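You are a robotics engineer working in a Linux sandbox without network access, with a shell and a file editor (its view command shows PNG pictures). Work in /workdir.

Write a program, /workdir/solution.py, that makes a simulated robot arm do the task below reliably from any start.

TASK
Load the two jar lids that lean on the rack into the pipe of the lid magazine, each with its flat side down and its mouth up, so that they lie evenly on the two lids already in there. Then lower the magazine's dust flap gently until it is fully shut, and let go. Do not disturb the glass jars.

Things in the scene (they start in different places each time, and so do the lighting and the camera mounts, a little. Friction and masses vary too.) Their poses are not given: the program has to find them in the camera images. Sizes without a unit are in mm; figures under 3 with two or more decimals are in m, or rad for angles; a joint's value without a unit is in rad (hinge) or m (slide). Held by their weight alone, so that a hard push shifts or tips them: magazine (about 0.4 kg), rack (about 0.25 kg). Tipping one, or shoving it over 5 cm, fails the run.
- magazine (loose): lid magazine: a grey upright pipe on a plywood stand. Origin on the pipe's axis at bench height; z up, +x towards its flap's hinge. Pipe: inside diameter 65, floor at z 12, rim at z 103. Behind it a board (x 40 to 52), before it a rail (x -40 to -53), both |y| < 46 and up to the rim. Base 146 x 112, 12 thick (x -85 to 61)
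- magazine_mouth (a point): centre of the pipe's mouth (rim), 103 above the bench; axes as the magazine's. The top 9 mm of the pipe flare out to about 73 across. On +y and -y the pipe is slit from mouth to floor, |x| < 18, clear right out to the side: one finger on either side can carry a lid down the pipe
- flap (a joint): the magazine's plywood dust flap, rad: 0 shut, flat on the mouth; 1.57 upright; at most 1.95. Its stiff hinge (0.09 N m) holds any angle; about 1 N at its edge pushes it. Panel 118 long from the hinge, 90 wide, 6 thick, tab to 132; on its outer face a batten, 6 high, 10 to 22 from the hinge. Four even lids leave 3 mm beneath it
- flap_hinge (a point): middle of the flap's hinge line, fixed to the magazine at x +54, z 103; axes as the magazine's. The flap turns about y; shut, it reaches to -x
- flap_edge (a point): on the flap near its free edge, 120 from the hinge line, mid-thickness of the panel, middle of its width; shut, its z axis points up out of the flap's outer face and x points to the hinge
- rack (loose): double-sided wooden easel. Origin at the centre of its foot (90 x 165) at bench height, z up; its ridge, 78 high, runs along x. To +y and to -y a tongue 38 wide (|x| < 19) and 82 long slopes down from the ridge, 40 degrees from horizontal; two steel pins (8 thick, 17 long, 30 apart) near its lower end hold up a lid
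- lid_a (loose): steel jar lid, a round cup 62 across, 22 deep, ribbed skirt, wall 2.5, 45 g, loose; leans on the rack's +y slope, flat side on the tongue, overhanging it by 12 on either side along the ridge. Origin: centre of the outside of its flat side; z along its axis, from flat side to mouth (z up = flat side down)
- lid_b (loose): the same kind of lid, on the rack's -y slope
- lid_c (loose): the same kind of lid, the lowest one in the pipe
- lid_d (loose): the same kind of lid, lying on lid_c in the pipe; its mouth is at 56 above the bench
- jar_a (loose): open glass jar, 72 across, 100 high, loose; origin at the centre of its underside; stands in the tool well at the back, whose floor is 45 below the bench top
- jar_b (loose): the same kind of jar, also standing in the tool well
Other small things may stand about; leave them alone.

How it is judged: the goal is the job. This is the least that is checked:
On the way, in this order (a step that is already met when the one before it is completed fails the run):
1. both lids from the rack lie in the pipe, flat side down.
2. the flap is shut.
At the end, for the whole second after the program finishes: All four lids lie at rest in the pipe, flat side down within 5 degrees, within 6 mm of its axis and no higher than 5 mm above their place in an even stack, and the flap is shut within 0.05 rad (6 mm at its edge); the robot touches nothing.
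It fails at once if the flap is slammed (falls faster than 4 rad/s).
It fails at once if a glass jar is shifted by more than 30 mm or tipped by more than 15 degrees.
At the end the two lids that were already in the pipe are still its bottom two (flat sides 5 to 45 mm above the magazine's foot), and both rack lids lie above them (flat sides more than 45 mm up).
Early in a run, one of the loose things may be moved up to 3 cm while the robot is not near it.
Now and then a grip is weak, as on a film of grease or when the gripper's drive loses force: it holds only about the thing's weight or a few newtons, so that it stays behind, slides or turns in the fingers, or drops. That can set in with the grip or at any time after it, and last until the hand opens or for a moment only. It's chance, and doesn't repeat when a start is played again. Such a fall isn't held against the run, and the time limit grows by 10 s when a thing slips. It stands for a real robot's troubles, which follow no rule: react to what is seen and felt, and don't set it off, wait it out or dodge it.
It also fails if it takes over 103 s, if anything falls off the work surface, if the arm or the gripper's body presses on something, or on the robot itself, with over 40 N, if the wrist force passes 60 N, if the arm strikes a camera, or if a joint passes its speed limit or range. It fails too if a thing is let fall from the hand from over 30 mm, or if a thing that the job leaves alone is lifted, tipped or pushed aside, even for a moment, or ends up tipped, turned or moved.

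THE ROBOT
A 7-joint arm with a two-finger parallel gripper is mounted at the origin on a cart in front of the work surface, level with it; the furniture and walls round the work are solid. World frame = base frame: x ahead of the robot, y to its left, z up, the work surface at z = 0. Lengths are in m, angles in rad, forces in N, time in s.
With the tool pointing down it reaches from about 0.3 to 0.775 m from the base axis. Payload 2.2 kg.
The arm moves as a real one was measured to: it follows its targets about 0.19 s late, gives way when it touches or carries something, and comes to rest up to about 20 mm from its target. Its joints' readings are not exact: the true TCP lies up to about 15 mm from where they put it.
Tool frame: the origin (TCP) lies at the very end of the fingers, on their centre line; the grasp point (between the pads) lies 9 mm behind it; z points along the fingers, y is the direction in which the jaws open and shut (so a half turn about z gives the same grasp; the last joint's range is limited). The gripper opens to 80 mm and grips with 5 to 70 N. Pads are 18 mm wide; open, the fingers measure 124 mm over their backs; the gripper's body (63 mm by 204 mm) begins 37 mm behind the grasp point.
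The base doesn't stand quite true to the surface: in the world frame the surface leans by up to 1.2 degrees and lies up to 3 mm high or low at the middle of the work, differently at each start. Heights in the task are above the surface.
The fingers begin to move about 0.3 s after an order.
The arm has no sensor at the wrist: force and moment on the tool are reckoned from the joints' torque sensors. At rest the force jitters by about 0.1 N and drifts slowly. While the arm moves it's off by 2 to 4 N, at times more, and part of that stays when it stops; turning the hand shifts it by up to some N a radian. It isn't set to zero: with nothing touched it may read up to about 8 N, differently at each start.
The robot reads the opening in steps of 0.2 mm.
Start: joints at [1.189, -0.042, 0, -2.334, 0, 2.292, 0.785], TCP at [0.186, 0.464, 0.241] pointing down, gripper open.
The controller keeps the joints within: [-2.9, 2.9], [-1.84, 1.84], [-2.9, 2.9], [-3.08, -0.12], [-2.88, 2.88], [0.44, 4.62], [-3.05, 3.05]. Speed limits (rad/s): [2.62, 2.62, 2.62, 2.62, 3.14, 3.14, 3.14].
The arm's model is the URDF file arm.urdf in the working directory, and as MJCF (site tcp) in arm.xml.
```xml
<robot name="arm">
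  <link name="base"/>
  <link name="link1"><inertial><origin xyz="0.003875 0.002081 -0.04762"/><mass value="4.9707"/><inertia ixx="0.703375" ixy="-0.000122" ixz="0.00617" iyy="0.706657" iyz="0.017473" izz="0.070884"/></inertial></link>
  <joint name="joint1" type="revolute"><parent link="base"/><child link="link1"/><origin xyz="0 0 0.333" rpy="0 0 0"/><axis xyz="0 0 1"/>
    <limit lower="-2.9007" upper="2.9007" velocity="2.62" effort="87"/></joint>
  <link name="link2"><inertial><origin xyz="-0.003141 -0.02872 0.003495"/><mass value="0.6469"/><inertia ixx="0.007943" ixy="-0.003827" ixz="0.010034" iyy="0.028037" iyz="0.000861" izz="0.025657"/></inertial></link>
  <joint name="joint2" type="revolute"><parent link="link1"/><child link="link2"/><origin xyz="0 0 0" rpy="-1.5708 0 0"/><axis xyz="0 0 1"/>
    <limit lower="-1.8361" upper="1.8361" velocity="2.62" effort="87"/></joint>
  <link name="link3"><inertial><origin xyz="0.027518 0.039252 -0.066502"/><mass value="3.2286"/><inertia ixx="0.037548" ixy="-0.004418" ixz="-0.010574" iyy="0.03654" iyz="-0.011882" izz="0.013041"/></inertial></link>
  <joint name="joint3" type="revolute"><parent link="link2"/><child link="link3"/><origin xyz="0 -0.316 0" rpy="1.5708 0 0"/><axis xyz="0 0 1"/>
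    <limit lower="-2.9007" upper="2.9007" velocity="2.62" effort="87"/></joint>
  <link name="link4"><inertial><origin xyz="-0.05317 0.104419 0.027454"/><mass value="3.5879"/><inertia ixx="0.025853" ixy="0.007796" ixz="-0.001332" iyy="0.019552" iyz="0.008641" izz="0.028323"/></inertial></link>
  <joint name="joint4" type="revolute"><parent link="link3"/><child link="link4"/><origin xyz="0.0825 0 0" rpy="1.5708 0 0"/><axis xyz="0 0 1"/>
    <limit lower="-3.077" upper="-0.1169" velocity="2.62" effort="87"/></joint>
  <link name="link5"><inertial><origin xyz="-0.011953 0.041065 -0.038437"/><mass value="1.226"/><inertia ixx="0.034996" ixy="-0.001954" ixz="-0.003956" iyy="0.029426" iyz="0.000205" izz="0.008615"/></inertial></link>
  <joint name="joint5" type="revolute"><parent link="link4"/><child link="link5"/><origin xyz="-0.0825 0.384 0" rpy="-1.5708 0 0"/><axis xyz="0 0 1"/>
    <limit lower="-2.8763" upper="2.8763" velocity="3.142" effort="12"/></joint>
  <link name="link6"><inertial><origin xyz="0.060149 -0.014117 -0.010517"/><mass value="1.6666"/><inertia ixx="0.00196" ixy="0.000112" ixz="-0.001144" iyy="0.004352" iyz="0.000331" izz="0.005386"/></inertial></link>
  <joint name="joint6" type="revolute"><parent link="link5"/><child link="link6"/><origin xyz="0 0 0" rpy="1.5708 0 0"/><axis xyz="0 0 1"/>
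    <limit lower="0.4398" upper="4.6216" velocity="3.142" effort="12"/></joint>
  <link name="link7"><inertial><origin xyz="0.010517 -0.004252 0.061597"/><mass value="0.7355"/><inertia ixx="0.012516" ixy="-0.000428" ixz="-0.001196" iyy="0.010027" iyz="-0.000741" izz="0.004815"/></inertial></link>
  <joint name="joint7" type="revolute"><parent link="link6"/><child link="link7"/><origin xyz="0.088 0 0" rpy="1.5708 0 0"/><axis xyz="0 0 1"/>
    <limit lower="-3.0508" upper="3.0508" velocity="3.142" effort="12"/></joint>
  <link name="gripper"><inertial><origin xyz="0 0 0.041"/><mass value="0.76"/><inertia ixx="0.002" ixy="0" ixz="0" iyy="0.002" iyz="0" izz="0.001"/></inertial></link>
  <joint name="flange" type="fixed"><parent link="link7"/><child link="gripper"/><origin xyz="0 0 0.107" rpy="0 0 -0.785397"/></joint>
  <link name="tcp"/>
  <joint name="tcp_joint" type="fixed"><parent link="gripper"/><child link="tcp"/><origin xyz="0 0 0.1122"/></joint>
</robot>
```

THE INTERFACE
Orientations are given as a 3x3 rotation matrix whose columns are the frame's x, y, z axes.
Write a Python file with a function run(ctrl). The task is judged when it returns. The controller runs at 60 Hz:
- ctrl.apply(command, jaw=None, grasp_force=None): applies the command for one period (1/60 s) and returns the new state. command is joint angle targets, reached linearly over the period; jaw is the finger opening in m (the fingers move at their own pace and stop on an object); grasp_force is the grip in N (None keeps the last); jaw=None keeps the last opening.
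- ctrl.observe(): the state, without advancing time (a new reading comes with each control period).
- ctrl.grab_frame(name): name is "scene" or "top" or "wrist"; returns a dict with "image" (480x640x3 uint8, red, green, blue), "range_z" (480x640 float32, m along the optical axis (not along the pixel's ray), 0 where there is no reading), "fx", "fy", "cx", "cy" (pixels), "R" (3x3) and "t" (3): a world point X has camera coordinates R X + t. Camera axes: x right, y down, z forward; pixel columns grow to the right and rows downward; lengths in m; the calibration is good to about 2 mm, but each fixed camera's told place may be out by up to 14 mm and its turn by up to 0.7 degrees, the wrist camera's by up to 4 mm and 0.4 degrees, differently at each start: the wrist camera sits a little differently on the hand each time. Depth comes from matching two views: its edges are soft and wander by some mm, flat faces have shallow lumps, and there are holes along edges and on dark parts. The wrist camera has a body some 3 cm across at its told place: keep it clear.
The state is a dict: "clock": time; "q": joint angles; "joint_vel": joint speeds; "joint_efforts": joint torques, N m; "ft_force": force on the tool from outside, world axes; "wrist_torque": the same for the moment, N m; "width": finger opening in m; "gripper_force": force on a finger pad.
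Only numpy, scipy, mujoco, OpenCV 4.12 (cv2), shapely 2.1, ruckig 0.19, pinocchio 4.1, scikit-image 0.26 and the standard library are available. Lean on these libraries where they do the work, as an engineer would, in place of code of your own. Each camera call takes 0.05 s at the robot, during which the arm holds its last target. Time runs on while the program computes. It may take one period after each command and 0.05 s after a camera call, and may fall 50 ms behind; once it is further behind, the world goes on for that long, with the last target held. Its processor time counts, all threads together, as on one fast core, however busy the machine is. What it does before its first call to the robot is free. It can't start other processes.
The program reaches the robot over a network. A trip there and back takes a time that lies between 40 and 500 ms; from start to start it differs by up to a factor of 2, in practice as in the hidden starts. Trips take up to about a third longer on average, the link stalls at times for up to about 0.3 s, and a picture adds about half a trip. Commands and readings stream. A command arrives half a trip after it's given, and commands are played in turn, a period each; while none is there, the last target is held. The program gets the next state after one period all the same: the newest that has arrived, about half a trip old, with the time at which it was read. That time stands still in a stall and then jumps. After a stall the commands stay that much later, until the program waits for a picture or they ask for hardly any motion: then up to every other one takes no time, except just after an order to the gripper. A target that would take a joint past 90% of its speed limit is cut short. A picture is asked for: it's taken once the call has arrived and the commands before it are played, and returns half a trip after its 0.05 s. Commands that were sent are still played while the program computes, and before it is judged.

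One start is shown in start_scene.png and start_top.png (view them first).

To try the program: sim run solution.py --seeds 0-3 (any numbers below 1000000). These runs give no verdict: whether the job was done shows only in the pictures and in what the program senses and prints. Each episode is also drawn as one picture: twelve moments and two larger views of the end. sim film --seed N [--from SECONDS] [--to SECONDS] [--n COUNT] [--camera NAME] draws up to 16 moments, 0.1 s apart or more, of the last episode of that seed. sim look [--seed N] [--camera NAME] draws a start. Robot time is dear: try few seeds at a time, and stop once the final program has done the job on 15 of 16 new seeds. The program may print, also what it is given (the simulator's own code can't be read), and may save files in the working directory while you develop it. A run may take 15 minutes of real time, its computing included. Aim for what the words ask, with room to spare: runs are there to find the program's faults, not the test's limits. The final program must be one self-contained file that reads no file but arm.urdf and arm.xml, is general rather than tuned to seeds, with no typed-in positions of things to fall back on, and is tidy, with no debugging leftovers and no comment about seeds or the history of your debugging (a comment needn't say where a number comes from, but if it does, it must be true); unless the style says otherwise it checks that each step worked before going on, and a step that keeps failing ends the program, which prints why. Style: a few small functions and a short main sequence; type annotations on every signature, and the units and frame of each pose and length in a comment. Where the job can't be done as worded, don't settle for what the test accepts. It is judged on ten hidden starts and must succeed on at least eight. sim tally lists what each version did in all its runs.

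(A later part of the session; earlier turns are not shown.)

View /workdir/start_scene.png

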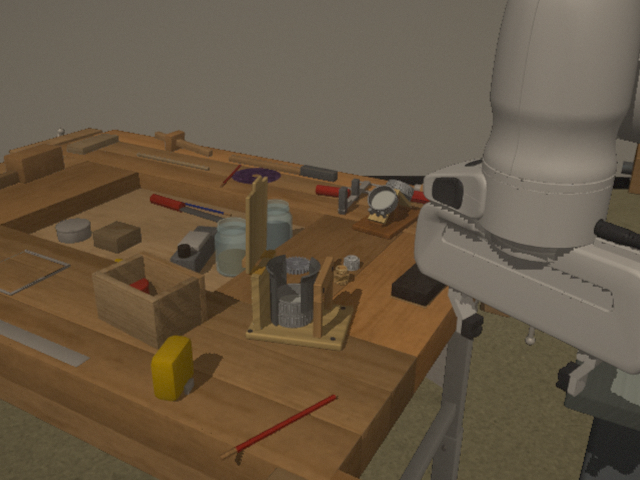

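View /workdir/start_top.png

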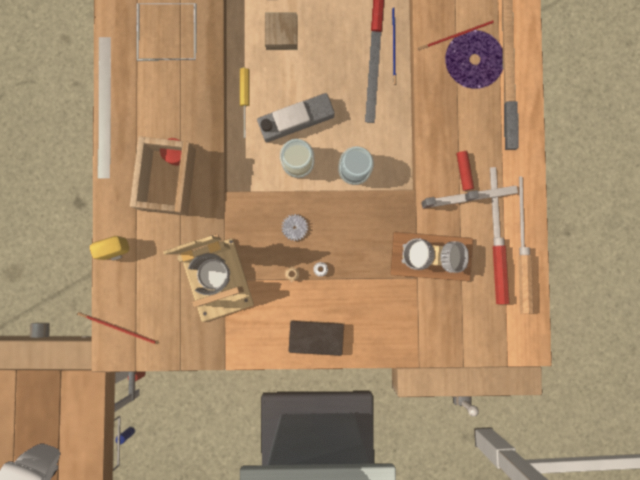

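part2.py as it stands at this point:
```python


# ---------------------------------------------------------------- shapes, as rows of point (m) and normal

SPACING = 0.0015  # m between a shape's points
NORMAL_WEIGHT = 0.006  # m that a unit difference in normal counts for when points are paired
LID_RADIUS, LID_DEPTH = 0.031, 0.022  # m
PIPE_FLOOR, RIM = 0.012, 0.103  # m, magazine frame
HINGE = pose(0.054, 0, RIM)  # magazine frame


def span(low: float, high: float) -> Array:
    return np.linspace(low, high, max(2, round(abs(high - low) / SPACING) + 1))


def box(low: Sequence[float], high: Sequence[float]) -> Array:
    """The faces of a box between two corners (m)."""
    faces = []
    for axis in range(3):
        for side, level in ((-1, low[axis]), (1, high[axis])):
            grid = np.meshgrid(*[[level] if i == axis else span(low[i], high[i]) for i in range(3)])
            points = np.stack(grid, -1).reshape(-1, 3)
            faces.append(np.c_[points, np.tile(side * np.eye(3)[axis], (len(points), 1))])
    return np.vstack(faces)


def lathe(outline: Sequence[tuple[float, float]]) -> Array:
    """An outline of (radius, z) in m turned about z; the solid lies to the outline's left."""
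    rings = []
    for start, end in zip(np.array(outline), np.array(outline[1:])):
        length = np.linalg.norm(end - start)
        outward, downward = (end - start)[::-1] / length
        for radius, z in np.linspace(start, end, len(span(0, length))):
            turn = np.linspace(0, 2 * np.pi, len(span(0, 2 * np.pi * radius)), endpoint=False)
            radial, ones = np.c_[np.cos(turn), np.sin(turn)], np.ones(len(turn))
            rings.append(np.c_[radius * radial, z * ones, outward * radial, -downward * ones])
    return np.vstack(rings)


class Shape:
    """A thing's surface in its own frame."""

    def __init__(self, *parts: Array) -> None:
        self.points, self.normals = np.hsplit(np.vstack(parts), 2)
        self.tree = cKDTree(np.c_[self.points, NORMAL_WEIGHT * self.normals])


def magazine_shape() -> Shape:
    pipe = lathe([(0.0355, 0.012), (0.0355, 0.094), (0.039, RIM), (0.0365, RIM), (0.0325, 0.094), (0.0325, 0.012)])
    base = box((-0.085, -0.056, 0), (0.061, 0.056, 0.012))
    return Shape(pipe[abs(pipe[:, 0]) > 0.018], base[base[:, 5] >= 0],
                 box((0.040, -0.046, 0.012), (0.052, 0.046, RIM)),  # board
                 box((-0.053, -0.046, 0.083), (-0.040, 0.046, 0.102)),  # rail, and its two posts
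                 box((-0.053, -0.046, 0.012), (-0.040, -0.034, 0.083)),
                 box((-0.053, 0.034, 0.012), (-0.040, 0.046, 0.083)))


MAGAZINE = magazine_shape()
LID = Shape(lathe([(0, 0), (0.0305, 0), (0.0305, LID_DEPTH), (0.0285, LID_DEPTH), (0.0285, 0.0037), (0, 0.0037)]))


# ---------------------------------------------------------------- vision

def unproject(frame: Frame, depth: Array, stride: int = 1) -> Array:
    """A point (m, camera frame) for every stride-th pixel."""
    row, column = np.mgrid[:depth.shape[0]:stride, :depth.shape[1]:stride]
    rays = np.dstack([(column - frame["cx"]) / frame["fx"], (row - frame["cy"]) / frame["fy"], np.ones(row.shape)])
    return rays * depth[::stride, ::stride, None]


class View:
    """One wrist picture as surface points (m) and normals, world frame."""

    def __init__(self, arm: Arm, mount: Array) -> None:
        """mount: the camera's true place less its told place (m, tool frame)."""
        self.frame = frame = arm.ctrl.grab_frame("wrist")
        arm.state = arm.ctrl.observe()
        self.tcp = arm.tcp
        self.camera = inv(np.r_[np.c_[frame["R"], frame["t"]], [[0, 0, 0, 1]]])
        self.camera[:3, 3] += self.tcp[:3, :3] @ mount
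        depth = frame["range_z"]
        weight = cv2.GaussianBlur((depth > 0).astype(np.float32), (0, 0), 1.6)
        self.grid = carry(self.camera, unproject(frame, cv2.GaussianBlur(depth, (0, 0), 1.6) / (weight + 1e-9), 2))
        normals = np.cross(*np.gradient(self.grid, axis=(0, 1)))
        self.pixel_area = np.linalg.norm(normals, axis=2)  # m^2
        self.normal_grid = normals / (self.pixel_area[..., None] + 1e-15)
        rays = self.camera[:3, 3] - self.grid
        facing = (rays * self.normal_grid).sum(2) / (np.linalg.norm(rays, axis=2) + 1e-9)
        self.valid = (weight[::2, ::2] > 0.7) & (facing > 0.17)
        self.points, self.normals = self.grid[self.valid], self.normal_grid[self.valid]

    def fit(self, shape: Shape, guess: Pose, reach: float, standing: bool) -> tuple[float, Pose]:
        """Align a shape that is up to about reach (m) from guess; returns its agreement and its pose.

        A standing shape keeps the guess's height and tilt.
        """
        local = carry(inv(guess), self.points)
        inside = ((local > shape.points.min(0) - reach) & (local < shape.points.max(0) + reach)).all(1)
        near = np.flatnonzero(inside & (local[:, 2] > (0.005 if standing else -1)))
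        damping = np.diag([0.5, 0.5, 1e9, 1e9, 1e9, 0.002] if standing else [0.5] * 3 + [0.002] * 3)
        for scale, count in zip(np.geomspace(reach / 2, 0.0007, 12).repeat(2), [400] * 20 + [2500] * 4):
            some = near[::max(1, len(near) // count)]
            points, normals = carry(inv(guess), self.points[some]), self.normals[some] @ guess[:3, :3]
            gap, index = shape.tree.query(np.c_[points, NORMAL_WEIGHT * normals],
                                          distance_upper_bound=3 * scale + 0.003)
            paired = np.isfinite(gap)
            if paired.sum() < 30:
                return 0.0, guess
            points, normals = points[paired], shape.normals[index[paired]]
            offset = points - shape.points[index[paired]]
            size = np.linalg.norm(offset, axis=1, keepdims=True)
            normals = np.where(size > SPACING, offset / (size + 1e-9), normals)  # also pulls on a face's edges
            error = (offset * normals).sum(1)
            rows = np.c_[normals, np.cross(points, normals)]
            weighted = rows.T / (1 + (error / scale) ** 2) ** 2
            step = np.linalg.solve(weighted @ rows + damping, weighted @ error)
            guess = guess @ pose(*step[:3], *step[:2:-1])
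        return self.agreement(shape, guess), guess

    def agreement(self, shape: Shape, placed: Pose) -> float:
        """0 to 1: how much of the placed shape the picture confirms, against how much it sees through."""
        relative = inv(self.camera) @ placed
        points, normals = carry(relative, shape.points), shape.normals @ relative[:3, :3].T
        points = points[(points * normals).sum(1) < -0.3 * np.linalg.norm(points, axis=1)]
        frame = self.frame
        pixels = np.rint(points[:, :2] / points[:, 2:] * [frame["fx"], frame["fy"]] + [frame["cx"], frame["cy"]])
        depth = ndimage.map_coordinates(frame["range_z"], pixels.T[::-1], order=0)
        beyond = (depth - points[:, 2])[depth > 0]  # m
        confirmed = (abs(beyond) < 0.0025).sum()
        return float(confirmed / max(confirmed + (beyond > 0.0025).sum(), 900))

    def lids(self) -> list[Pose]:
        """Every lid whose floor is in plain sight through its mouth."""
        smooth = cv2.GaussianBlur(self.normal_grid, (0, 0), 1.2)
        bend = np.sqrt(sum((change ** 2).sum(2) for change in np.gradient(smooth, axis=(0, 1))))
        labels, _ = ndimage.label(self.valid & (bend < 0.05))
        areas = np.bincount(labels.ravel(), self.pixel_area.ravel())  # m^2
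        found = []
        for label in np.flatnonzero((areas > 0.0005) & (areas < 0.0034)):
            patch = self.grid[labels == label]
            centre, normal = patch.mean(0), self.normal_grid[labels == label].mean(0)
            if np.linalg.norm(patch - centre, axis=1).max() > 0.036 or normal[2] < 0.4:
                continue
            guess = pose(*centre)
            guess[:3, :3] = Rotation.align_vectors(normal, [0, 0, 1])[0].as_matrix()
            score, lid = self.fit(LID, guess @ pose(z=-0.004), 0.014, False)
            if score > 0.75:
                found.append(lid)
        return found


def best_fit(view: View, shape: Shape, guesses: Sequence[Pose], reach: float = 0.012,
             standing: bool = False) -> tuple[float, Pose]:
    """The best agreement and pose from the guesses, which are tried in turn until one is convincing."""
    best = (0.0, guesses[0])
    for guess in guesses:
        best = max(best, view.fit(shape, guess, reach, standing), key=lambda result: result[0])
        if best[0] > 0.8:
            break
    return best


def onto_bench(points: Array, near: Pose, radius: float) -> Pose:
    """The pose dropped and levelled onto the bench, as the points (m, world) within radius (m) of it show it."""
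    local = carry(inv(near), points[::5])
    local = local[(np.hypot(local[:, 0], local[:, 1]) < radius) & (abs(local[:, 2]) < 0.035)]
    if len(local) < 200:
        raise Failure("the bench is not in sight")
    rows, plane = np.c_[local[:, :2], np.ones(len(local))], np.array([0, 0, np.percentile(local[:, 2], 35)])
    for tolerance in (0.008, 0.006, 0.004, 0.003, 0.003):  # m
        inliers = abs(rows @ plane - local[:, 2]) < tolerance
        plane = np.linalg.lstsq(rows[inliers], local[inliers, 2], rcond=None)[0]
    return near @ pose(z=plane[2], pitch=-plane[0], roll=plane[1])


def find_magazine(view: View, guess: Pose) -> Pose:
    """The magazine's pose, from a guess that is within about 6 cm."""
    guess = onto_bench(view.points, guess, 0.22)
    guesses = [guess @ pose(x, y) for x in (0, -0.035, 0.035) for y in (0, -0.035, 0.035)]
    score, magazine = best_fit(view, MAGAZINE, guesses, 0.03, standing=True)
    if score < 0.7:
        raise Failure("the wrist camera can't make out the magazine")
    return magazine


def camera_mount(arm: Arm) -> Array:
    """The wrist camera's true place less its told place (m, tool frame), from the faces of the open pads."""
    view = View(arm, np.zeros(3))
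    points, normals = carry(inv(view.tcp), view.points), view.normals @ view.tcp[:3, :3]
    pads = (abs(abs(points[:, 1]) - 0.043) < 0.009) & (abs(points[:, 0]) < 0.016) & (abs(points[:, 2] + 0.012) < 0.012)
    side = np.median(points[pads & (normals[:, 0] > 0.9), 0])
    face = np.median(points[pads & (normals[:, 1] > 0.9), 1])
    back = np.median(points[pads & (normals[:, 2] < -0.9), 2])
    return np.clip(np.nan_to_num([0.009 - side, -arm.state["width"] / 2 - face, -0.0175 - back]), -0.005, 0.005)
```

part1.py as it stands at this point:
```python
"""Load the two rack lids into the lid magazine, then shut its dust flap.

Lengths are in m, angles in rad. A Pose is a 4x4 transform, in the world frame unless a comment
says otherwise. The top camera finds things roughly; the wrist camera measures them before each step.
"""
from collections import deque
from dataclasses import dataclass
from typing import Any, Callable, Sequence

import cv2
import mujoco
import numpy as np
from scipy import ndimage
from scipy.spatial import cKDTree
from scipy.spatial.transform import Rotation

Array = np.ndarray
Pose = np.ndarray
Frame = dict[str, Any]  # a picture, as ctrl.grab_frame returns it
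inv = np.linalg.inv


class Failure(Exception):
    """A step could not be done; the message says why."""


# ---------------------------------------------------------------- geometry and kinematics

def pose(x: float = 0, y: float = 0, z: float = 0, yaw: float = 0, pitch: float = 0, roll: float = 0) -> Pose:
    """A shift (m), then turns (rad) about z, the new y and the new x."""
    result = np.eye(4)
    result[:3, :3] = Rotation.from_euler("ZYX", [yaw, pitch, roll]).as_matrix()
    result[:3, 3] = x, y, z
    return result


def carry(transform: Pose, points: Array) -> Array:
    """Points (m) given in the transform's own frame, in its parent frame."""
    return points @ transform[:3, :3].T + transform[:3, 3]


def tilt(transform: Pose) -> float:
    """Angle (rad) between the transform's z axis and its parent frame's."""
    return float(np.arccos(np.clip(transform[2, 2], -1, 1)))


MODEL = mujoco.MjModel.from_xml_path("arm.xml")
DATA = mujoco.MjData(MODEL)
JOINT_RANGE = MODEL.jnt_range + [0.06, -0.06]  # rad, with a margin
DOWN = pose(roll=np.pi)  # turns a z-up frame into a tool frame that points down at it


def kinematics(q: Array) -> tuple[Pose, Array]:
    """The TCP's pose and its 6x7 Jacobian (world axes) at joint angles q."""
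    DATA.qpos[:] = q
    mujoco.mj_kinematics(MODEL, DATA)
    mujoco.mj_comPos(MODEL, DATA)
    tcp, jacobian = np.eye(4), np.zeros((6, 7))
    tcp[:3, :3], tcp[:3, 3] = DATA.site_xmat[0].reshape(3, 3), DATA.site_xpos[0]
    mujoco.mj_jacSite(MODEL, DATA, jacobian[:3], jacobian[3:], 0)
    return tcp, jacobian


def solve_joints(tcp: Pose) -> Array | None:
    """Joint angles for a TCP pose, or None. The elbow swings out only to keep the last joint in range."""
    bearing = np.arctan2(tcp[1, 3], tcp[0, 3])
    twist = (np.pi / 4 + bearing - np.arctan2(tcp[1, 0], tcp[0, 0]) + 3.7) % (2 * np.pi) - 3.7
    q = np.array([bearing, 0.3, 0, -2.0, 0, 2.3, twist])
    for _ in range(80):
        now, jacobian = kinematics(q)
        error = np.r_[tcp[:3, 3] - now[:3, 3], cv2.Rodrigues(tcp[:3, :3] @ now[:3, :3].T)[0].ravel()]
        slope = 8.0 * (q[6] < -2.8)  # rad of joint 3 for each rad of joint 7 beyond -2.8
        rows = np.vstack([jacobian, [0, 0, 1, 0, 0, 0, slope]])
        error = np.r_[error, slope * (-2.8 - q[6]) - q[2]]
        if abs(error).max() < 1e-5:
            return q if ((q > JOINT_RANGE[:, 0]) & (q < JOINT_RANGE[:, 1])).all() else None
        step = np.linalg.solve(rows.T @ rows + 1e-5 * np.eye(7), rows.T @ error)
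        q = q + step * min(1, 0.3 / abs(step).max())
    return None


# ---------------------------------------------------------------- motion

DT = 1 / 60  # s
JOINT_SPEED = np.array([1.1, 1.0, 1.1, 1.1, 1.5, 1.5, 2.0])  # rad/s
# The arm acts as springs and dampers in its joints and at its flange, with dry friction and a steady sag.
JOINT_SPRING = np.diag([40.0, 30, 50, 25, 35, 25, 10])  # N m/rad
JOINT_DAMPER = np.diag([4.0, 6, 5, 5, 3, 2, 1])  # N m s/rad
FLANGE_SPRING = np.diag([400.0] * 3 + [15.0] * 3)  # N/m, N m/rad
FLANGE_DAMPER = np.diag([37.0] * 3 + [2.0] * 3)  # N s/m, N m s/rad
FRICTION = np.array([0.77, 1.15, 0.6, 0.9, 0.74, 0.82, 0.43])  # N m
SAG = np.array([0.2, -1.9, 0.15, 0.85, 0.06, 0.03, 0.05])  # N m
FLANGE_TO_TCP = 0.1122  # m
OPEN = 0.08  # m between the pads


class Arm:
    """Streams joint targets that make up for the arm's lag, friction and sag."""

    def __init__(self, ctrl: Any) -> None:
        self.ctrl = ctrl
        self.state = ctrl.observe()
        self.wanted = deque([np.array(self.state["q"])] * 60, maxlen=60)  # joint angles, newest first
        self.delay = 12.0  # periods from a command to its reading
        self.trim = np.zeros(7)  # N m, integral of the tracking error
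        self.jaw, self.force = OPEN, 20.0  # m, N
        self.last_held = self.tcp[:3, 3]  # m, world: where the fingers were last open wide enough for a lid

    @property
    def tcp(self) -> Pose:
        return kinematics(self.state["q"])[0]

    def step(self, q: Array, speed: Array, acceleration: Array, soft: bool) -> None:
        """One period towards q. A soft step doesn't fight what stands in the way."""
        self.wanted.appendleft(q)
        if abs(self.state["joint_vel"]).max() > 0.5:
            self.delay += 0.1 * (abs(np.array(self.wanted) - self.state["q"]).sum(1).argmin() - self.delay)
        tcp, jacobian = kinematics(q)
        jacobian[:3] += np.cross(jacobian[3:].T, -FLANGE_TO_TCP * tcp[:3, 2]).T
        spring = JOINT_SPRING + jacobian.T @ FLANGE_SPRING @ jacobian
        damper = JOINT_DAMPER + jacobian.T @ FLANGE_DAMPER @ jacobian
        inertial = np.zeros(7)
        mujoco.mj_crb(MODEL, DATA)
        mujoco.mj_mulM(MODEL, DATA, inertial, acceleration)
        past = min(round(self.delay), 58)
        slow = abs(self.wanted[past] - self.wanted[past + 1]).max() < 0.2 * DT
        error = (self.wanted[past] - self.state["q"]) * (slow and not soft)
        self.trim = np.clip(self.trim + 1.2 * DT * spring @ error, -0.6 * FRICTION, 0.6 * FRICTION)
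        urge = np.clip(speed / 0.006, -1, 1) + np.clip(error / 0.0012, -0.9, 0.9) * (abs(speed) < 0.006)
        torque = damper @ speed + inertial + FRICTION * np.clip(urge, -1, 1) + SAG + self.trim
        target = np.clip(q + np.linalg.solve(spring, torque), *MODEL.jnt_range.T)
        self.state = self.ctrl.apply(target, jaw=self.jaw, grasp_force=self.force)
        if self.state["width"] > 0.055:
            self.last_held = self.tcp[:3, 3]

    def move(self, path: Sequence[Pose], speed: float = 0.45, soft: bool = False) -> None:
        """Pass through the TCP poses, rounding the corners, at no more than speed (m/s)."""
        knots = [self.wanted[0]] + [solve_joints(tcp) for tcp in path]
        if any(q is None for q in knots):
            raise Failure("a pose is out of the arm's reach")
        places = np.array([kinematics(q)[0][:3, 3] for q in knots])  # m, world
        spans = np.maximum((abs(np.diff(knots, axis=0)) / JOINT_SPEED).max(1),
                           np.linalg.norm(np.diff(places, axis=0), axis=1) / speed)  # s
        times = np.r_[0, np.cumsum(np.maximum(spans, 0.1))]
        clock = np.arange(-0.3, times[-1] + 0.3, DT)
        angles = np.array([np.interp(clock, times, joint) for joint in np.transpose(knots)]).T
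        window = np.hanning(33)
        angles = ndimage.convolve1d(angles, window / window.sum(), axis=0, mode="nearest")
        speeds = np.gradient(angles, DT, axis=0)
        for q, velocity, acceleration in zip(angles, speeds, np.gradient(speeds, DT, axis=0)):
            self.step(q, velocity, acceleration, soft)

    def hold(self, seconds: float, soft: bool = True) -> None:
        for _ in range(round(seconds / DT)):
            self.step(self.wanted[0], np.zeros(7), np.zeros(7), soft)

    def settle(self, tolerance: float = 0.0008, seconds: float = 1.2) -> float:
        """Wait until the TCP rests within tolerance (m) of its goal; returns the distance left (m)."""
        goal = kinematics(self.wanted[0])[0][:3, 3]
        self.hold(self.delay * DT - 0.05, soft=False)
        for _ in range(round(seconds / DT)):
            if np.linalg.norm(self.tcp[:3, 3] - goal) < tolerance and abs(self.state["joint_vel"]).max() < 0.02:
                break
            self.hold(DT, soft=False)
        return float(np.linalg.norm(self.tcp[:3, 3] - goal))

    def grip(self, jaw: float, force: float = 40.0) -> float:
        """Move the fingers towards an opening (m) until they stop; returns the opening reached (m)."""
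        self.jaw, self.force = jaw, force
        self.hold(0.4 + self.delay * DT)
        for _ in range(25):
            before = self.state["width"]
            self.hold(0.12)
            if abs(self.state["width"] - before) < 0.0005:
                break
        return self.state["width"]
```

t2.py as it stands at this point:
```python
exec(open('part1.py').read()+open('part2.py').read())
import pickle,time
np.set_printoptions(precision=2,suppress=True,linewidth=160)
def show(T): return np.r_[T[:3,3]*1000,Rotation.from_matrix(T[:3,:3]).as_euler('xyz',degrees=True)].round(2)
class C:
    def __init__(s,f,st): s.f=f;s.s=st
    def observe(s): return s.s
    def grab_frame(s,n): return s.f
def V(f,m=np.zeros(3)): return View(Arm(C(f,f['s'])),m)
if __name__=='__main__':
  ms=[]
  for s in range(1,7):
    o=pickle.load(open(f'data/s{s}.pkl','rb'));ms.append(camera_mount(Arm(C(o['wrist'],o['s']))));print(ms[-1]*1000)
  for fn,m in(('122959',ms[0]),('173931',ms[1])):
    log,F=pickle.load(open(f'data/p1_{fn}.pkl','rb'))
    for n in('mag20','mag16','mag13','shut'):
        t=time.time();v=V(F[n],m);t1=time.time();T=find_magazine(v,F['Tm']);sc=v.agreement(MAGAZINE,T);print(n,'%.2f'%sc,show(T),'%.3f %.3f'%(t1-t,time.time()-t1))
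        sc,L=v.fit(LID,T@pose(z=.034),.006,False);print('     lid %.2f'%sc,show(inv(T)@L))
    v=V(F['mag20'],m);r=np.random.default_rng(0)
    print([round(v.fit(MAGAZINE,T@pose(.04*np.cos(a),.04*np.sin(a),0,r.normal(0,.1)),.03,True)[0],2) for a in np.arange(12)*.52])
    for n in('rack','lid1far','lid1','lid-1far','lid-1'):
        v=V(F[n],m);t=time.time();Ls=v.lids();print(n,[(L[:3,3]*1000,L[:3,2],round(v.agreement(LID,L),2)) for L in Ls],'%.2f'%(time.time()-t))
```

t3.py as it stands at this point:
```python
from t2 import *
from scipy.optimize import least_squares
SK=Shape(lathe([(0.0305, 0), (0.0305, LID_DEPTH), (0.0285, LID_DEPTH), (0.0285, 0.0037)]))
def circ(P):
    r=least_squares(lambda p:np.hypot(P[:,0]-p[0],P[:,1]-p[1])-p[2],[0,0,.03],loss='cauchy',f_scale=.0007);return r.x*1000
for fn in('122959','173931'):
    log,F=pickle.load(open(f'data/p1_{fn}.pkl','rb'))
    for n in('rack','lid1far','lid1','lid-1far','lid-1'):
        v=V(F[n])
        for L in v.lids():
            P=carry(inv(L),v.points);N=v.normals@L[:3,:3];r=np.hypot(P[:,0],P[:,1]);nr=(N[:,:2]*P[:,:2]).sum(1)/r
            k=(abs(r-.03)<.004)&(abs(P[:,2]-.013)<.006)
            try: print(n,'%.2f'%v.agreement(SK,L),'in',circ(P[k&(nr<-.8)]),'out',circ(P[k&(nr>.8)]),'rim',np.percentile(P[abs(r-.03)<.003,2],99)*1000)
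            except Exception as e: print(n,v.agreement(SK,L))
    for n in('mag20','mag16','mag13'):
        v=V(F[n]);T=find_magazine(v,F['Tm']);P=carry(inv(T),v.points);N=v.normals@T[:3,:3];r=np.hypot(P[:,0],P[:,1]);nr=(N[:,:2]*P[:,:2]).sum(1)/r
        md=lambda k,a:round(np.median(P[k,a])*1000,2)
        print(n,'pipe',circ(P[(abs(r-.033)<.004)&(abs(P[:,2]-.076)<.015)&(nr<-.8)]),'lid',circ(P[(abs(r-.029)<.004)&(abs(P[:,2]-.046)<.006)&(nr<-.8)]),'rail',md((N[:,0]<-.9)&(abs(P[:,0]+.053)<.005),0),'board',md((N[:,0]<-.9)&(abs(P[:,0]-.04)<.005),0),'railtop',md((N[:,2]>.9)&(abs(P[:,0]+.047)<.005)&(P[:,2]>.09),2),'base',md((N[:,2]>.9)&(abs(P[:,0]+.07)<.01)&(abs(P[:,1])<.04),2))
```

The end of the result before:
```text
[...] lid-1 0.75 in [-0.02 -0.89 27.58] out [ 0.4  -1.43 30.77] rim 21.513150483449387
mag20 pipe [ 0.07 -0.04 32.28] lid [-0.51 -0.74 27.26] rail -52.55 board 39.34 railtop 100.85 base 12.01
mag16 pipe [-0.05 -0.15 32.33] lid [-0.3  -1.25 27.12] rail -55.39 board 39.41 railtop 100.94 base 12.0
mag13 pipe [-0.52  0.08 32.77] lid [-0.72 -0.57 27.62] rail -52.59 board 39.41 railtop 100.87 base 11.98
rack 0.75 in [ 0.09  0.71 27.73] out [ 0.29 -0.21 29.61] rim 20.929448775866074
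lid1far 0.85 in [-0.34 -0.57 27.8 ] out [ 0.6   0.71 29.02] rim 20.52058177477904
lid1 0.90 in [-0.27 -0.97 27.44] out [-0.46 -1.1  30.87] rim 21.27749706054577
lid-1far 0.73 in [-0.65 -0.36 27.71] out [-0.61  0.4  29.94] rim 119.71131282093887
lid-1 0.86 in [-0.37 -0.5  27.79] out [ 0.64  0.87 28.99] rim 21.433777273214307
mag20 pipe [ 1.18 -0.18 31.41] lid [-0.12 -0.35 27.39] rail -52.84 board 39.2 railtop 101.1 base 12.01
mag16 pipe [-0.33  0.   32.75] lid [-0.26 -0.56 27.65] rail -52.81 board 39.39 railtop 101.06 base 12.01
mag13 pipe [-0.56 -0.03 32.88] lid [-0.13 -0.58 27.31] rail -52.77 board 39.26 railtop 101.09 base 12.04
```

```bash
cd /workdir; python3 - <<'E'
s=open('part2.py').read()
s=s.replace("LID = Shape(lathe([(0, 0), (0.0305, 0), (0.0305, LID_DEPTH), (0.0285, LID_DEPTH), (0.0285, 0.0037), (0, 0.0037)]))",
"""LID_OUTLINE = [(0, 0), (0.0303, 0), (0.0303, 0.0215), (0.0277, 0.0215), (0.0277, 0.0037), (0, 0.0037)]  # as depth shows it
LID, SKIRT = Shape(lathe(LID_OUTLINE)), Shape(lathe(LID_OUTLINE[1:-1]))""")
s=s.replace("(-0.040, 0.046, 0.102)","(-0.040, 0.046, 0.101)").replace("box((0.040, -0.046","box((0.0395, -0.046")
s=s.replace('''    def __init__(self, arm: Arm, mount: Array) -> None:
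        """mount: the camera's true place less its told place (m, tool frame)."""
''','''    def __init__(self, arm: Arm) -> None:
''').replace("@ mount","@ arm.camera_shift").replace("View(arm, np.zeros(3))","View(arm)").replace("def camera_mount","def camera_shift")
s=s.replace('''            score, lid = self.fit(LID, guess @ pose(z=-0.004), 0.014, False)
            if score > 0.75:
                found.append(lid)
        return found
''','''            found += self.lid_at([guess @ pose(z=-0.004)], 0.014)
        return found

    def lid_at(self, guesses: Sequence[Pose], reach: float) -> list[Pose]:
        """The first lid that is found within about reach (m) of one of the guesses, or none."""
        for guess in guesses:
            lid = self.fit(LID, guess, reach, standing=False)
            if self.agreement(SKIRT, lid) > 0.62:
                return [lid]
        return []
''')
a=s.index("def best_fit(");b=s.index("def onto_bench");s=s[:a]+s[b:]
s=s.replace('''standing: bool) -> tuple[float, Pose]:
        """Align a shape that is up to about reach (m) from guess; returns its agreement and its pose.

        A standing shape keeps the guess's height and tilt.
        """''','''standing: bool) -> Pose:
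        """Align a shape that is within about reach (m) of guess. If standing, its height and tilt are kept."""''')
s=s.replace("return 0.0, guess","break").replace("return self.agreement(shape, guess), guess","return guess")
s=s.replace('''    guesses = [guess @ pose(x, y) for x in (0, -0.035, 0.035) for y in (0, -0.035, 0.035)]
    score, magazine = best_fit(view, MAGAZINE, guesses, 0.03, standing=True)
    if score < 0.7:
        raise Failure("the wrist camera can't make out the magazine")
    return magazine
''','''    for x, y in itertools.product((0, -0.035, 0.035), repeat=2):
        magazine = view.fit(MAGAZINE, guess @ pose(x, y), 0.03, standing=True)
        if view.agreement(MAGAZINE, magazine) > 0.75:
            return magazine
    raise Failure("the wrist camera can't make out the magazine")
''')
open('part2.py','w').write(s)
s=open('part1.py').read()
s=s.replace("from collections","import itertools\nfrom collections").replace("from dataclasses import dataclass\n","")
s=s.replace("        self.last_held = self.tcp[:3, 3]  #","        self.camera_shift = np.zeros(3)  # m, tool frame: the wrist camera's true place less its told place\n        self.last_held = self.tcp[:3, 3]  #")
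s=s.replace('''soft: bool = False) -> None:
        """Pass through the TCP poses, rounding the corners, at no more than speed (m/s)."""''','''soft: bool = False) -> None:
        """Pass through the TCP poses, rounding the corners, at no more than speed (m/s).

        A soft move stops early if something pushes back.
        """''')
s=s.replace('''        for q, velocity, acceleration in zip(angles, speeds, np.gradient(speeds, DT, axis=0)):
            self.step(q, velocity, acceleration, soft)
''','''        unloaded = np.array(self.state["ft_force"])  # N, world axes
        for q, velocity, acceleration in zip(angles, speeds, np.gradient(speeds, DT, axis=0)):
            self.step(q, velocity, acceleration, soft)
            if soft and np.linalg.norm(self.state["ft_force"] - unloaded) > 10:
                break
''')
a=s.index("        self.hold(0.4 + self.delay")
s=s[:a]+'''        start = width = self.state["width"]
        still_since = self.state["clock"]
        for _ in range(round(3 / DT)):
            self.hold(DT)
            if abs(self.state["width"] - width) > 0.0003:
                width, still_since = self.state["width"], self.state["clock"]
            stopped = abs(width - start) > 0.002 and 0.15 < self.state["clock"] - still_since
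            if stopped or abs(width - jaw) < 0.002:
                break
        return width
'''
open('part1.py','w').write(s)
E
cat > part3.py <<'E'


def flap_angle(view: View, magazine: Pose) -> float:
    """The flap's opening (rad), from whichever of its faces is in sight."""
    points, normals = carry(inv(magazine @ HINGE), view.points), view.normals @ magazine[:3, :3]
    radius, angle = np.hypot(points[:, 0], points[:, 2]), np.arctan2(points[:, 2], -points[:, 0])
    outward = normals[:, 0] * np.sin(angle) + normals[:, 2] * np.cos(angle)
    panel = (abs(points[:, 1]) < 0.04) & (abs(radius - 0.07) < 0.044) & (points[:, 2] > 0.003) & (abs(outward) > 0.95)
    if panel.sum() < 100:
        raise Failure("the wrist camera can't make out the flap")
    return float(np.median((angle - (outward > 0) * FLAP_THICKNESS / radius)[panel]))


CELL = 0.004  # m, side of a height map's cell
MAP_FRAME = pose(0.5)  # the middle of the arm's reach
MAP_X, MAP_Y = np.mgrid[-0.24:0.26:CELL, -0.48:0.48:CELL] + CELL / 2  # m, cell centres from there


def height_map(points: Array) -> tuple[Pose, Array]:
    """The map's frame on the bench and each cell's height above it (m, NaN if unseen), from world points."""
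    bench = onto_bench(points, MAP_FRAME, 0.35)
    local = carry(inv(bench), points)
    cells = np.rint((local[:, :2] - [MAP_X[0, 0], MAP_Y[0, 0]]) / CELL).astype(int)
    inside = ((cells >= 0) & (cells < MAP_X.shape)).all(1)
    heights = np.full(MAP_X.shape, np.nan, np.float32)
    np.fmax.at(heights, tuple(cells[inside].T), local[inside, 2].astype(np.float32))
    return bench, heights


def magazine_relief(x: Array, y: Array) -> Array:
    """The magazine's height (m) at x, y (m, its frame), as seen from far above; NaN where it may vary."""
    radius, y = np.hypot(x, y), abs(y)
    return np.select([(x < -0.1) | (x > 0.062) | (y > 0.07), (y < 0.046) & (abs(x) > 0.04) & (x > -0.053),
                      (abs(radius - 0.035) < 0.005) & (abs(x) > 0.018), radius < 0.032, (x > -0.085) & (y < 0.056)],
                     [np.nan, RIM, 0.09, 0.045, 0.012])


def rack_relief(x: Array, y: Array) -> Array:
    """The same for the rack with its two lids."""
    x, y = abs(x), abs(y)
    slopes = (np.hypot(x / 0.031, (y - 0.04) / 0.029) < 1) | ((x < 0.019) & (y < 0.04))
    return np.select([(x > 0.06) | (y > 0.095), slopes, (x < 0.045) & (y < 0.0825)],
                     [np.nan, np.minimum(0.08, 0.092 - 0.7 * y), 0.01])


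def match_relief(heights: Array, relief: Callable[[Array, Array], Array]) -> Pose:
    """Where the relief fits the height map best, map frame."""
    x, y = np.mgrid[-28:29, -28:29] * CELL
    matches = []
    for yaw in np.radians(np.arange(-90, 90, 6)):
        pattern = relief(np.cos(yaw) * x + np.sin(yaw) * y, np.cos(yaw) * y - np.sin(yaw) * x).astype(np.float32)
        mask = np.isfinite(pattern).astype(np.float32)
        misfit = cv2.matchTemplate(heights, np.nan_to_num(pattern), cv2.TM_SQDIFF, mask=mask) / mask.sum()
        cell = tuple(np.add(np.unravel_index(misfit.argmin(), misfit.shape), 28))
        matches.append((misfit.min(), MAP_X[cell], MAP_Y[cell], 0, yaw))
    return pose(*min(matches)[1:])


def overview(arm: Arm) -> tuple[Pose, Pose]:
    """Rough poses of the magazine and the rack, from the top camera."""
    frame = arm.ctrl.grab_frame("top")
    bench, heights = height_map((unproject(frame, frame["range_z"])[frame["range_z"] > 0] - frame["t"]) @ frame["R"])
    nearest_seen = ndimage.distance_transform_edt(np.isnan(heights), return_distances=False, return_indices=True)
    heights = np.clip(heights[tuple(nearest_seen)], 0, RIM)
    return bench @ match_relief(heights, magazine_relief), bench @ match_relief(heights, rack_relief)


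# ---------------------------------------------------------------- planning

FACING = pose(yaw=np.pi) @ DOWN  # tool in the magazine's axes: fingers in the slits, camera away from the flap
GRIP_HEIGHT = 0.009  # m from a lid's flat side up to the fingertips; keeps the gripper's body above the rim
OVERHEAD = 0.28  # m, a TCP height that clears the upright flap
CARRY_HEIGHT = 0.145  # m, a TCP height at which a held lid clears the rack and the rim
# Boxes (centre, half size; m, tool frame) round the open hand and the space it comes in through.
HAND = np.array([[(0, 0.051, -0.05), (0.011, 0.011, 0.05)], [(0, -0.051, -0.05), (0.011, 0.011, 0.05)],
                 [(0, 0, -0.146), (0.032, 0.102, 0.1)], [(0.06, 0.01, -0.146), (0.032, 0.03, 0.075)],
                 [(0, 0, -0.25), (0.055, 0.055, 0.14)]])


def at_height(tcp: Pose, z: float) -> Pose:
    """The pose moved straight up or down to world height z (m)."""
    return pose(z=z - tcp[2, 3]) @ tcp


def heading(tcp: Pose) -> float:
    """The direction (rad, world) of the tool's x axis, which is the side the camera is on."""
    return float(np.arctan2(tcp[1, 0], tcp[0, 0]))


def route(arm: Arm, goal: Pose, magazine: Pose) -> list[Pose]:
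    """Poses that lead to goal, over the top if the direct way passes near the flap."""
    start = kinematics(arm.wanted[0])[0]
    way = carry(inv(magazine), np.linspace(start[:3, 3], goal[:3, 3], 20))
    near = np.hypot(way[:, 0] - 0.075, way[:, 1]) < 0.19
    if not near.any():
        return [goal]
    return [at_height(tcp, max(OVERHEAD, tcp[2, 3])) for tcp in (start, goal)] + [goal]


def clearance(tcp: Pose, obstacles: Array) -> float:
    """Room (m) between the open hand and the obstacle points (m, world), a few strays aside."""
    beyond = abs(carry(inv(tcp), obstacles)[:, None] - HAND[:, 0]) - HAND[:, 1]
    return float(np.partition(beyond.max(2).min(1), 3)[3])


def grasp_pose(lid: Pose, like: Pose) -> Pose:
    """The TCP pose that grips the lid along its axis with the jaws turned as in like."""
    x_axis = inv(lid)[:3, :3] @ like[:3, 0]
    return lid @ pose(z=GRIP_HEIGHT, yaw=np.arctan2(x_axis[1], x_axis[0])) @ DOWN


def choose_grasp(lid: Pose, view: View, magazine: Pose) -> Pose:
    """Of the grasps round the lid, one with room for the hand, level jaws and a short way to the magazine."""
    local = carry(inv(lid), view.points[::3])
    in_hand = np.linalg.norm(view.points[::3] - view.tcp[:3, 3], axis=1) < 0.085
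    on_lid = (np.hypot(local[:, 0], local[:, 1]) < LID_RADIUS + 0.004) & (local[:, 2] > -0.002)
    obstacles = view.points[::3][~in_hand & ~on_lid & (np.linalg.norm(local, axis=1) < 0.25)]
    destination = solve_joints(magazine @ pose(z=CARRY_HEIGHT) @ FACING)
    options = []
    for yaw in np.radians(np.arange(0, 360, 10)):
        grasp = grasp_pose(lid, pose(yaw=yaw))
        q = solve_joints(grasp)
        if q is not None and destination is not None and q[6] > -2.8:
            room = min(clearance(grasp, obstacles), 0.012 if tilt(lid) > 0.3 else 0.007)
            options.append((1500 * room - abs(q - destination).max() - 10 * abs(grasp[2, 1]), room, yaw))
    if not options or max(options)[1] < 0.002:
        raise Failure("a lid lies where the hand can't get round it")
    return grasp_pose(lid, pose(yaw=max(options)[2]))


def over_pipe(magazine: Pose, held: Pose, z: float) -> Pose:
    """The TCP pose that puts a lid (held, tool frame) on the pipe's axis, flat side at z (m, magazine frame)."""
    turn = Rotation.align_vectors([0, 0, 1], FACING[:3, :3] @ held[:3, 2])[0].as_rotvec()
    tcp = np.eye(4)
    tcp[:3, :3] = Rotation.from_rotvec(turn * min(1, 0.05 / (np.linalg.norm(turn) + 1e-9))).as_matrix() @ FACING[:3, :3]
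    tcp[:3, 3] = [0, 0, z] - tcp[:3, :3] @ held[:3, 3]
    return magazine @ tcp


def seat_height(count: int) -> float:
    """Where the next flat side belongs (m, magazine frame) with count lids in the pipe."""
    return PIPE_FLOOR + count * LID_DEPTH


# ---------------------------------------------------------------- steps

def look(arm: Arm, path: Sequence[Pose], speed: float = 0.45, tolerance: float = 0.004) -> View:
    """Move, come to rest within tolerance (m) and take a wrist picture."""
    arm.move(path, speed)
    arm.settle(tolerance)
    return View(arm)


def holds_lid(arm: Arm) -> bool:
    return 0.05 < arm.state["width"] < 0.07


def inspect(arm: Arm, magazine: Pose) -> tuple[View, Pose]:
    """Look into the magazine from above; returns the picture and the magazine's pose."""
    goal = magazine @ pose(-0.03, 0, 0.2) @ FACING
    arrived = np.linalg.norm(arm.tcp[:2, 3] - goal[:2, 3]) < 0.05
    view = look(arm, [goal] if arrived else route(arm, goal, magazine))
    return view, find_magazine(view, magazine)


def top_lid(view: View, magazine: Pose) -> Pose:
    """The uppermost lid in the pipe, magazine frame."""
    guesses = [magazine @ pose(z=seat_height(count)) for count in (3, 2, 1)]
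    found = [inv(magazine) @ lid for lid in view.lid_at(guesses, 0.01) or view.lids()]
    found = [lid for lid in found if np.hypot(lid[0, 3], lid[1, 3]) < 0.045]
    if not found:
        raise Failure("no lid with its mouth up is to be seen in the pipe")
    return max(found, key=lambda lid: lid[2, 3])


def even_count(lid: Pose) -> int | None:
    """How many lids the pipe holds, if its top one (magazine frame) lies evenly."""
    count = round((lid[2, 3] - PIPE_FLOOR) / LID_DEPTH)
    even = abs(lid[2, 3] - seat_height(count)) < 0.003 and tilt(lid) < 0.06 and np.hypot(*lid[:2, 3]) < 0.0055
    return count + 1 if even and count < 4 else None


def survey_pose(place: Array, magazine: Pose) -> Pose:
    """A TCP pose from which the camera looks straight down on a place (m, world)."""
    height = OVERHEAD if np.linalg.norm(place[:2] - magazine[:2, 3]) < 0.25 else 0.18
    return pose(*place[:2], height, np.pi / 2) @ pose(-0.035, 0.017, pitch=-0.34) @ DOWN


def find_lid(arm: Arm, places: Sequence[Array], magazine: Pose) -> tuple[Pose, View]:
    """Look at the places (m, world) in turn for a lid outside the pipe; returns the one nearest the magazine."""
    for place in places:
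        view = look(arm, route(arm, survey_pose(place, magazine), magazine))
        distances = [(np.linalg.norm(lid[:2, 3] - magazine[:2, 3]), lid) for lid in view.lids()]
        loose = [entry for entry in distances if entry[0] > 0.02]
        if loose:
            return min(loose, key=lambda entry: entry[0])[1], view
    raise Failure("no lid with its mouth up is to be found on the rack or the bench")


def pick(arm: Arm, lid: Pose, grasp: Pose, magazine: Pose) -> bool:
    """Grip the lid and lift it, turning it level; returns whether it came along."""
    view = look(arm, route(arm, grasp @ pose(z=-0.075), magazine) + [grasp @ pose(z=-0.05)])
    found = view.lid_at([lid], 0.014)
    if found:
        grasp = grasp_pose(found[0], grasp)
        arm.move([grasp @ pose(z=-0.03), grasp], 0.08)
        if arm.settle(0.0012) < 0.004:
            arm.grip(0.0)
    level = pose(*grasp[:2, 3], max(CARRY_HEIGHT, grasp[2, 3] + 0.04), heading(grasp)) @ DOWN
    arm.move([grasp @ pose(z=-0.03), grasp @ pose(z=-0.06), level], 0.2)
    return holds_lid(arm)


def held_lid(arm: Arm, view: View) -> Pose | None:
    """The lid in the fingers, tool frame, if there is one."""
    guesses = [view.tcp @ pose(pitch=turn) @ DOWN @ pose(z=-GRIP_HEIGHT) for turn in (0, 0.5, -0.5)]
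    found = view.lid_at(guesses, 0.014) if holds_lid(arm) else []
    return inv(view.tcp) @ found[0] if found else None


def sits_well(held: Pose | None) -> bool:
    """Whether a lid (tool frame) sits square enough in the fingers to go down the pipe."""
    return held is not None and tilt(held @ DOWN) < 0.11 and abs(held[0, 3]) < 0.005 and 0.004 < held[2, 3] < 0.02


def insert(arm: Arm, magazine: Pose, count: int) -> Pose:
    """Carry the held lid down the pipe onto count lids and let go; returns the magazine's pose.

    A lid that has shifted in the fingers or won't go down is kept in the hand.
    """
    side = np.sign((inv(magazine) @ arm.tcp)[1, 3])
    entry = magazine @ pose(-0.06, 0.17 * side, CARRY_HEIGHT) @ FACING
    view = look(arm, route(arm, entry, magazine) + [magazine @ pose(-0.03, 0, CARRY_HEIGHT) @ FACING], 0.35)
    for _ in range(4):
        held = held_lid(arm, view)
        if not sits_well(held):
            return magazine
        magazine = find_magazine(view, magazine)
        offset = (inv(magazine) @ view.tcp @ held)[:3, 3]
        if np.hypot(offset[0], offset[1]) < 0.0015 and offset[2] < RIM + 0.016:
            break
        view = look(arm, [over_pipe(magazine, held, RIM + 0.01)], 0.1, 0.0008)
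    seat = over_pipe(magazine, held, seat_height(count) - 0.001)
    arm.move([over_pipe(magazine, held, RIM - 0.015), seat], 0.045, soft=True)
    arm.hold(0.3)
    if (inv(seat) @ arm.tcp)[2, 3] > -0.008 or not holds_lid(arm):
        arm.grip(OPEN)
    arm.move([over_pipe(magazine, held, RIM - 0.015), over_pipe(magazine, held, RIM + 0.02)], 0.15)
    return magazine


def set_down(arm: Arm, magazine: Pose, rack: Pose) -> None:
    """Lay the held lid flat on a clear patch of bench, so that it can be gripped afresh."""
    middle = (magazine[:3, 3] + rack[:3, 3]) / 2
    view = look(arm, route(arm, survey_pose(middle + [0, -0.06, 0], magazine), magazine))
    bench, heights = height_map(view.points[view.points[:, 2] < RIM + 0.02])
    seen = ndimage.binary_closing(np.isfinite(heights), iterations=2)
    room = np.minimum(ndimage.distance_transform_edt(seen & ~(abs(heights) > 0.005)) * CELL,
                      ndimage.distance_transform_edt(~(heights > 0.04)) * CELL - 0.075)  # m
    cell = np.unravel_index(room.argmax(), room.shape)
    if room[cell] < 0.042:
        raise Failure("there is no clear patch of bench on which to grip a lid afresh")
    held = held_lid(arm, view)
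    depth = GRIP_HEIGHT if held is None else np.clip((inv(held))[2, 3], GRIP_HEIGHT, 0.02)
    spot = bench @ pose(MAP_X[cell], MAP_Y[cell], depth, np.pi / 2) @ DOWN
    arm.move([spot @ pose(z=-0.12), spot @ pose(z=-0.035)], 0.25)
    arm.force = 5.0  # N: lets the lid swing flat as it lands
    arm.move([spot], 0.05, soft=True)
    arm.hold(0.3)
    arm.grip(OPEN)
    arm.move([spot @ pose(z=-0.1)], 0.2)


def reseat(arm: Arm, magazine: Pose, lid: Pose) -> None:
    """Grip a lid that sticks in the pipe (magazine frame) lightly, and take it down to where it belongs."""
    count = int(np.clip((lid[2, 3] - PIPE_FLOOR + 0.003) // LID_DEPTH, 2, 3))
    above, grasp, seat = (magazine @ pose(x, y, z + GRIP_HEIGHT) @ FACING for x, y, z in
                          ((0, 0, RIM + 0.035), (0, lid[1, 3], lid[2, 3]), (0, 0, seat_height(count) - 0.001)))
    arm.move([above])
    arm.settle()
    arm.move([grasp], 0.06, soft=True)
    arm.grip(0.0, 5.0)
    arm.move([seat], 0.04, soft=True)
    arm.hold(0.3)
    arm.grip(OPEN)
    arm.move([above], 0.15)


def load_lids(arm: Arm, magazine: Pose, rack: Pose) -> tuple[View, Pose]:
    """Bring lids until four lie evenly in the pipe; returns the last look at the magazine and its pose."""
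    places = [rack[:3, 3]]  # m, world: where lids may lie, likeliest first
    for _ in range(7):
        view, magazine = inspect(arm, magazine)
        top = top_lid(view, magazine)
        count = even_count(top)
        if count == 4:
            return view, magazine
        if count is None:
            reseat(arm, magazine, top)
            continue
        fetch(arm, places, magazine)
        magazine = insert(arm, magazine, count)
        if holds_lid(arm):
            print("The lid has shifted in the fingers; setting it down to grip it afresh.")
            set_down(arm, magazine, rack)
        if arm.jaw != OPEN or arm.last_held[2] < 0.05:
            places.insert(0, arm.last_held)
    raise Failure("the lids still don't lie evenly in the pipe after several tries")


def fetch(arm: Arm, places: list[Array], magazine: Pose) -> None:
    """Find a loose lid near one of the places (m, world) and lift it."""
    for _ in range(4):
        arm.jaw = OPEN
        lid, view = find_lid(arm, places, magazine)
        if pick(arm, lid, choose_grasp(lid, view, magazine), magazine):
            return
        print("The lid didn't come along; trying again.")
    raise Failure("the lid keeps slipping from the fingers")


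def flap_pusher(magazine: Pose, angle: float) -> Pose:
    """The TCP pose at which the shut fingers, leaning a little, touch the flap's outer face at that angle (rad)."""
    lean, radius, tab = 0.17, 0.105, 0.132  # rad; m from the hinge to the fingertips and to the tab's end
    behind_tab = (tab - radius) * max(0, np.sin(angle + lean - np.pi / 2))  # m
    contact = (HINGE @ pose(pitch=angle) @ pose(-radius, 0, FLAP_THICKNESS))[:3, 3]
    return magazine @ pose(*contact, pitch=-lean) @ pose(0.009 + behind_tab) @ FACING


def shut_flap(arm: Arm, view: View, magazine: Pose) -> None:
    """Push the flap round its hinge with the shut fingers until it lies on the mouth, and draw back."""
    arm.jaw = 0.0
    for press in (0.03, 0.05, 0.08):  # rad beyond shut; the arm gives way
        angle = flap_angle(view, magazine) + 0.15
        start = flap_pusher(magazine, angle)
        above = pose(z=0.06) @ start
        arm.move([at_height(arm.tcp, above[2, 3]), above, start], 0.25)
        arm.settle(0.003)
        arc = [flap_pusher(magazine, a) for a in np.arange(angle, 0.15, -0.15)]
        arm.move(arc, 0.08, soft=True)
        arm.move([flap_pusher(magazine, -press)], 0.03, soft=True)
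        arm.hold(0.3)
        view = look(arm, [magazine @ pose(-0.04, 0, 0.13) @ FACING, magazine @ pose(-0.03, 0, 0.2) @ FACING], 0.2)
        magazine = find_magazine(view, magazine)
        if flap_angle(view, magazine) < 0.025:
            return
    raise Failure("the flap won't stay shut")


def run(ctrl: Any) -> None:
    arm = Arm(ctrl)
    try:
        arm.camera_shift = camera_shift(arm)
        magazine, rack = overview(arm)
        view, magazine = load_lids(arm, magazine, rack)
        shut_flap(arm, view, magazine)
        print("Four lids lie evenly in the pipe and the flap is shut.")
    except Failure as failure:
        print(f"Stopped: {failure}.")
E
sed -i 's/^HINGE = pose(0.054, 0, RIM)  # magazine frame/&\nFLAP_THICKNESS = 0.006  # m/' part2.py
cat part1.py part2.py part3.py > solution.py; mkdir old; mv part?.py old/
cat > devtail.py <<'E'

# ---- development logging
import pickle,time,traceback
np.set_printoptions(precision=2,suppress=True,linewidth=160)
_L=dict(log=[],views=[]);_A=[]
def _sh(v):
    if isinstance(v,np.ndarray) and v.shape==(4,4): return str(np.r_[v[:3,3]*1000,np.degrees(tilt(v)),np.degrees(heading(v))].round(1))
    if isinstance(v,(tuple,list)): return '('+' '.join(_sh(x) for x in v)+')'
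    if isinstance(v,View): return 'v%d'%v.n
    return '%.4f'%v if isinstance(v,float) else str(v)
def _w(f,extra=None):
    def g(*a,**k):
        r=f(*a,**k);print('%.1f'%_A[0].observe()['clock'],f.__name__,_sh(r),extra(a,r) if extra else '');return r
    return g
_vi=View.__init__
def _v(s,arm):
    _vi(s,arm);s.n=len(_L['views']);_L['views'].append(dict(s.frame,s=arm.state,shift=arm.camera_shift))
View.__init__=_v
for _n in 'camera_shift overview top_lid find_lid pick held_lid set_down reseat flap_angle'.split(): globals()[_n]=_w(globals()[_n])
find_magazine=_w(find_magazine,lambda a,r:'v%d %.2f'%(a[0].n,a[0].agreement(MAGAZINE,r)))
choose_grasp=_w(choose_grasp,lambda a,r:solve_joints(r))
Arm.grip=_w(Arm.grip,lambda a,r:'err %s F %s'%((a[0].tcp-kinematics(a[0].wanted[0])[0])[:3,3]*1000,a[0].state['ft_force']))
_run=run
def run(ctrl):
    _A.append(ctrl);st=Arm.step
    def step(s,q,v,a,soft): st(s,q,v,a,soft);_L['log'].append((q,soft,s.state,s.delay,s.trim))
    Arm.step=step
    try: _run(ctrl)
    except Exception: print(traceback.format_exc())
    k=int(abs(_L['log'][0][2]['ft_force'][0])*1e6);print('saved',k);pickle.dump(_L,open(f'data/r{k}.pkl','wb'))
E
cat > t4.py <<'E'
exec(open('solution.py').read())
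import pickle,time
np.set_printoptions(precision=2,suppress=True,linewidth=160)
def show(T): return np.r_[T[:3,3]*1000,Rotation.from_matrix(T[:3,:3]).as_euler('xyz',degrees=True)].round(2)
class C:
    def __init__(s,f,st): s.f=f;s.s=st
    def observe(s): return s.s
    def grab_frame(s,n): return s.f
def V(f):
    a=Arm(C(f,f['s']));a.camera_shift=f.get('shift',np.zeros(3));return View(a)
if __name__=='__main__':
  for s in range(1,7):
    o=pickle.load(open(f'data/s{s}.pkl','rb'));t=time.time();m,r=overview(Arm(C(o['top'],o['s'])));print(show(m),show(r),time.time()-t)
  for fn in('122959','173931'):
    log,F=pickle.load(open(f'data/p1_{fn}.pkl','rb'))
    v=V(F['mag20']);m=find_magazine(v,F['Tm']);L=top_lid(v,m);print(show(m),show(L),even_count(L),flap_angle(v,m))
    v=V(F['rack'])
    for L in v.lids(): t=time.time();g=choose_grasp(L,v,m);print(show(L),show(g),solve_joints(g),time.time()-t)
    T=survey_pose(F['Tr'][:3,3],m);print(show(F['Tr']),show(T@inv(v.tcp)@v.camera))
    for a in(2.1,1.57,.8,0): print(show(inv(m)@flap_pusher(m,a)))
E
OMP_NUM_THREADS=1 python3 t4.py
```

```text
[530.03 269.99  -4.13   0.36   1.01  -6.  ] [ 513.97 -201.99   -7.69    0.74    0.77   18.  ] 0.24091434478759766
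[ 558.03 -189.97    6.2     1.18   -0.1   -24.  ] [525.96 193.97  12.86   1.14  -0.34 -12.  ] 0.24497771263122559
[498.01 182.    -2.45   0.05  -0.99 -18.  ] [ 501.98 -230.     -0.53   -0.36   -0.92    6.  ] 0.2304837703704834
[ 538.   -218.    -13.91   -0.35    0.79  -18.  ] [577.99 218.   -15.2   -0.35   0.79 -18.  ] 0.2632565498352051
[570.01 237.97   0.08   0.81   0.56 -24.  ] [ 493.99 -221.97   -7.44    0.94    0.28   -6.  ] 0.20412349700927734
[ 590.   -206.     11.81   -0.29    0.41  -12.  ] [541.99 190.    10.82  -0.25   0.44  -6.  ] 0.163435697555542
Traceback (most recent call last):
  File "/workdir/t4.py", line 16, in <module>
    v=V(F['mag20']);m=find_magazine(v,F['Tm']);L=top_lid(v,m);print(show(m),show(L),even_count(L),flap_angle(v,m))
                                                                                                  ~~~~~~~~~~^^^^^
  File "<string>", line 383, in flap_angle
Failure: the wrist camera can't make out the flap
```

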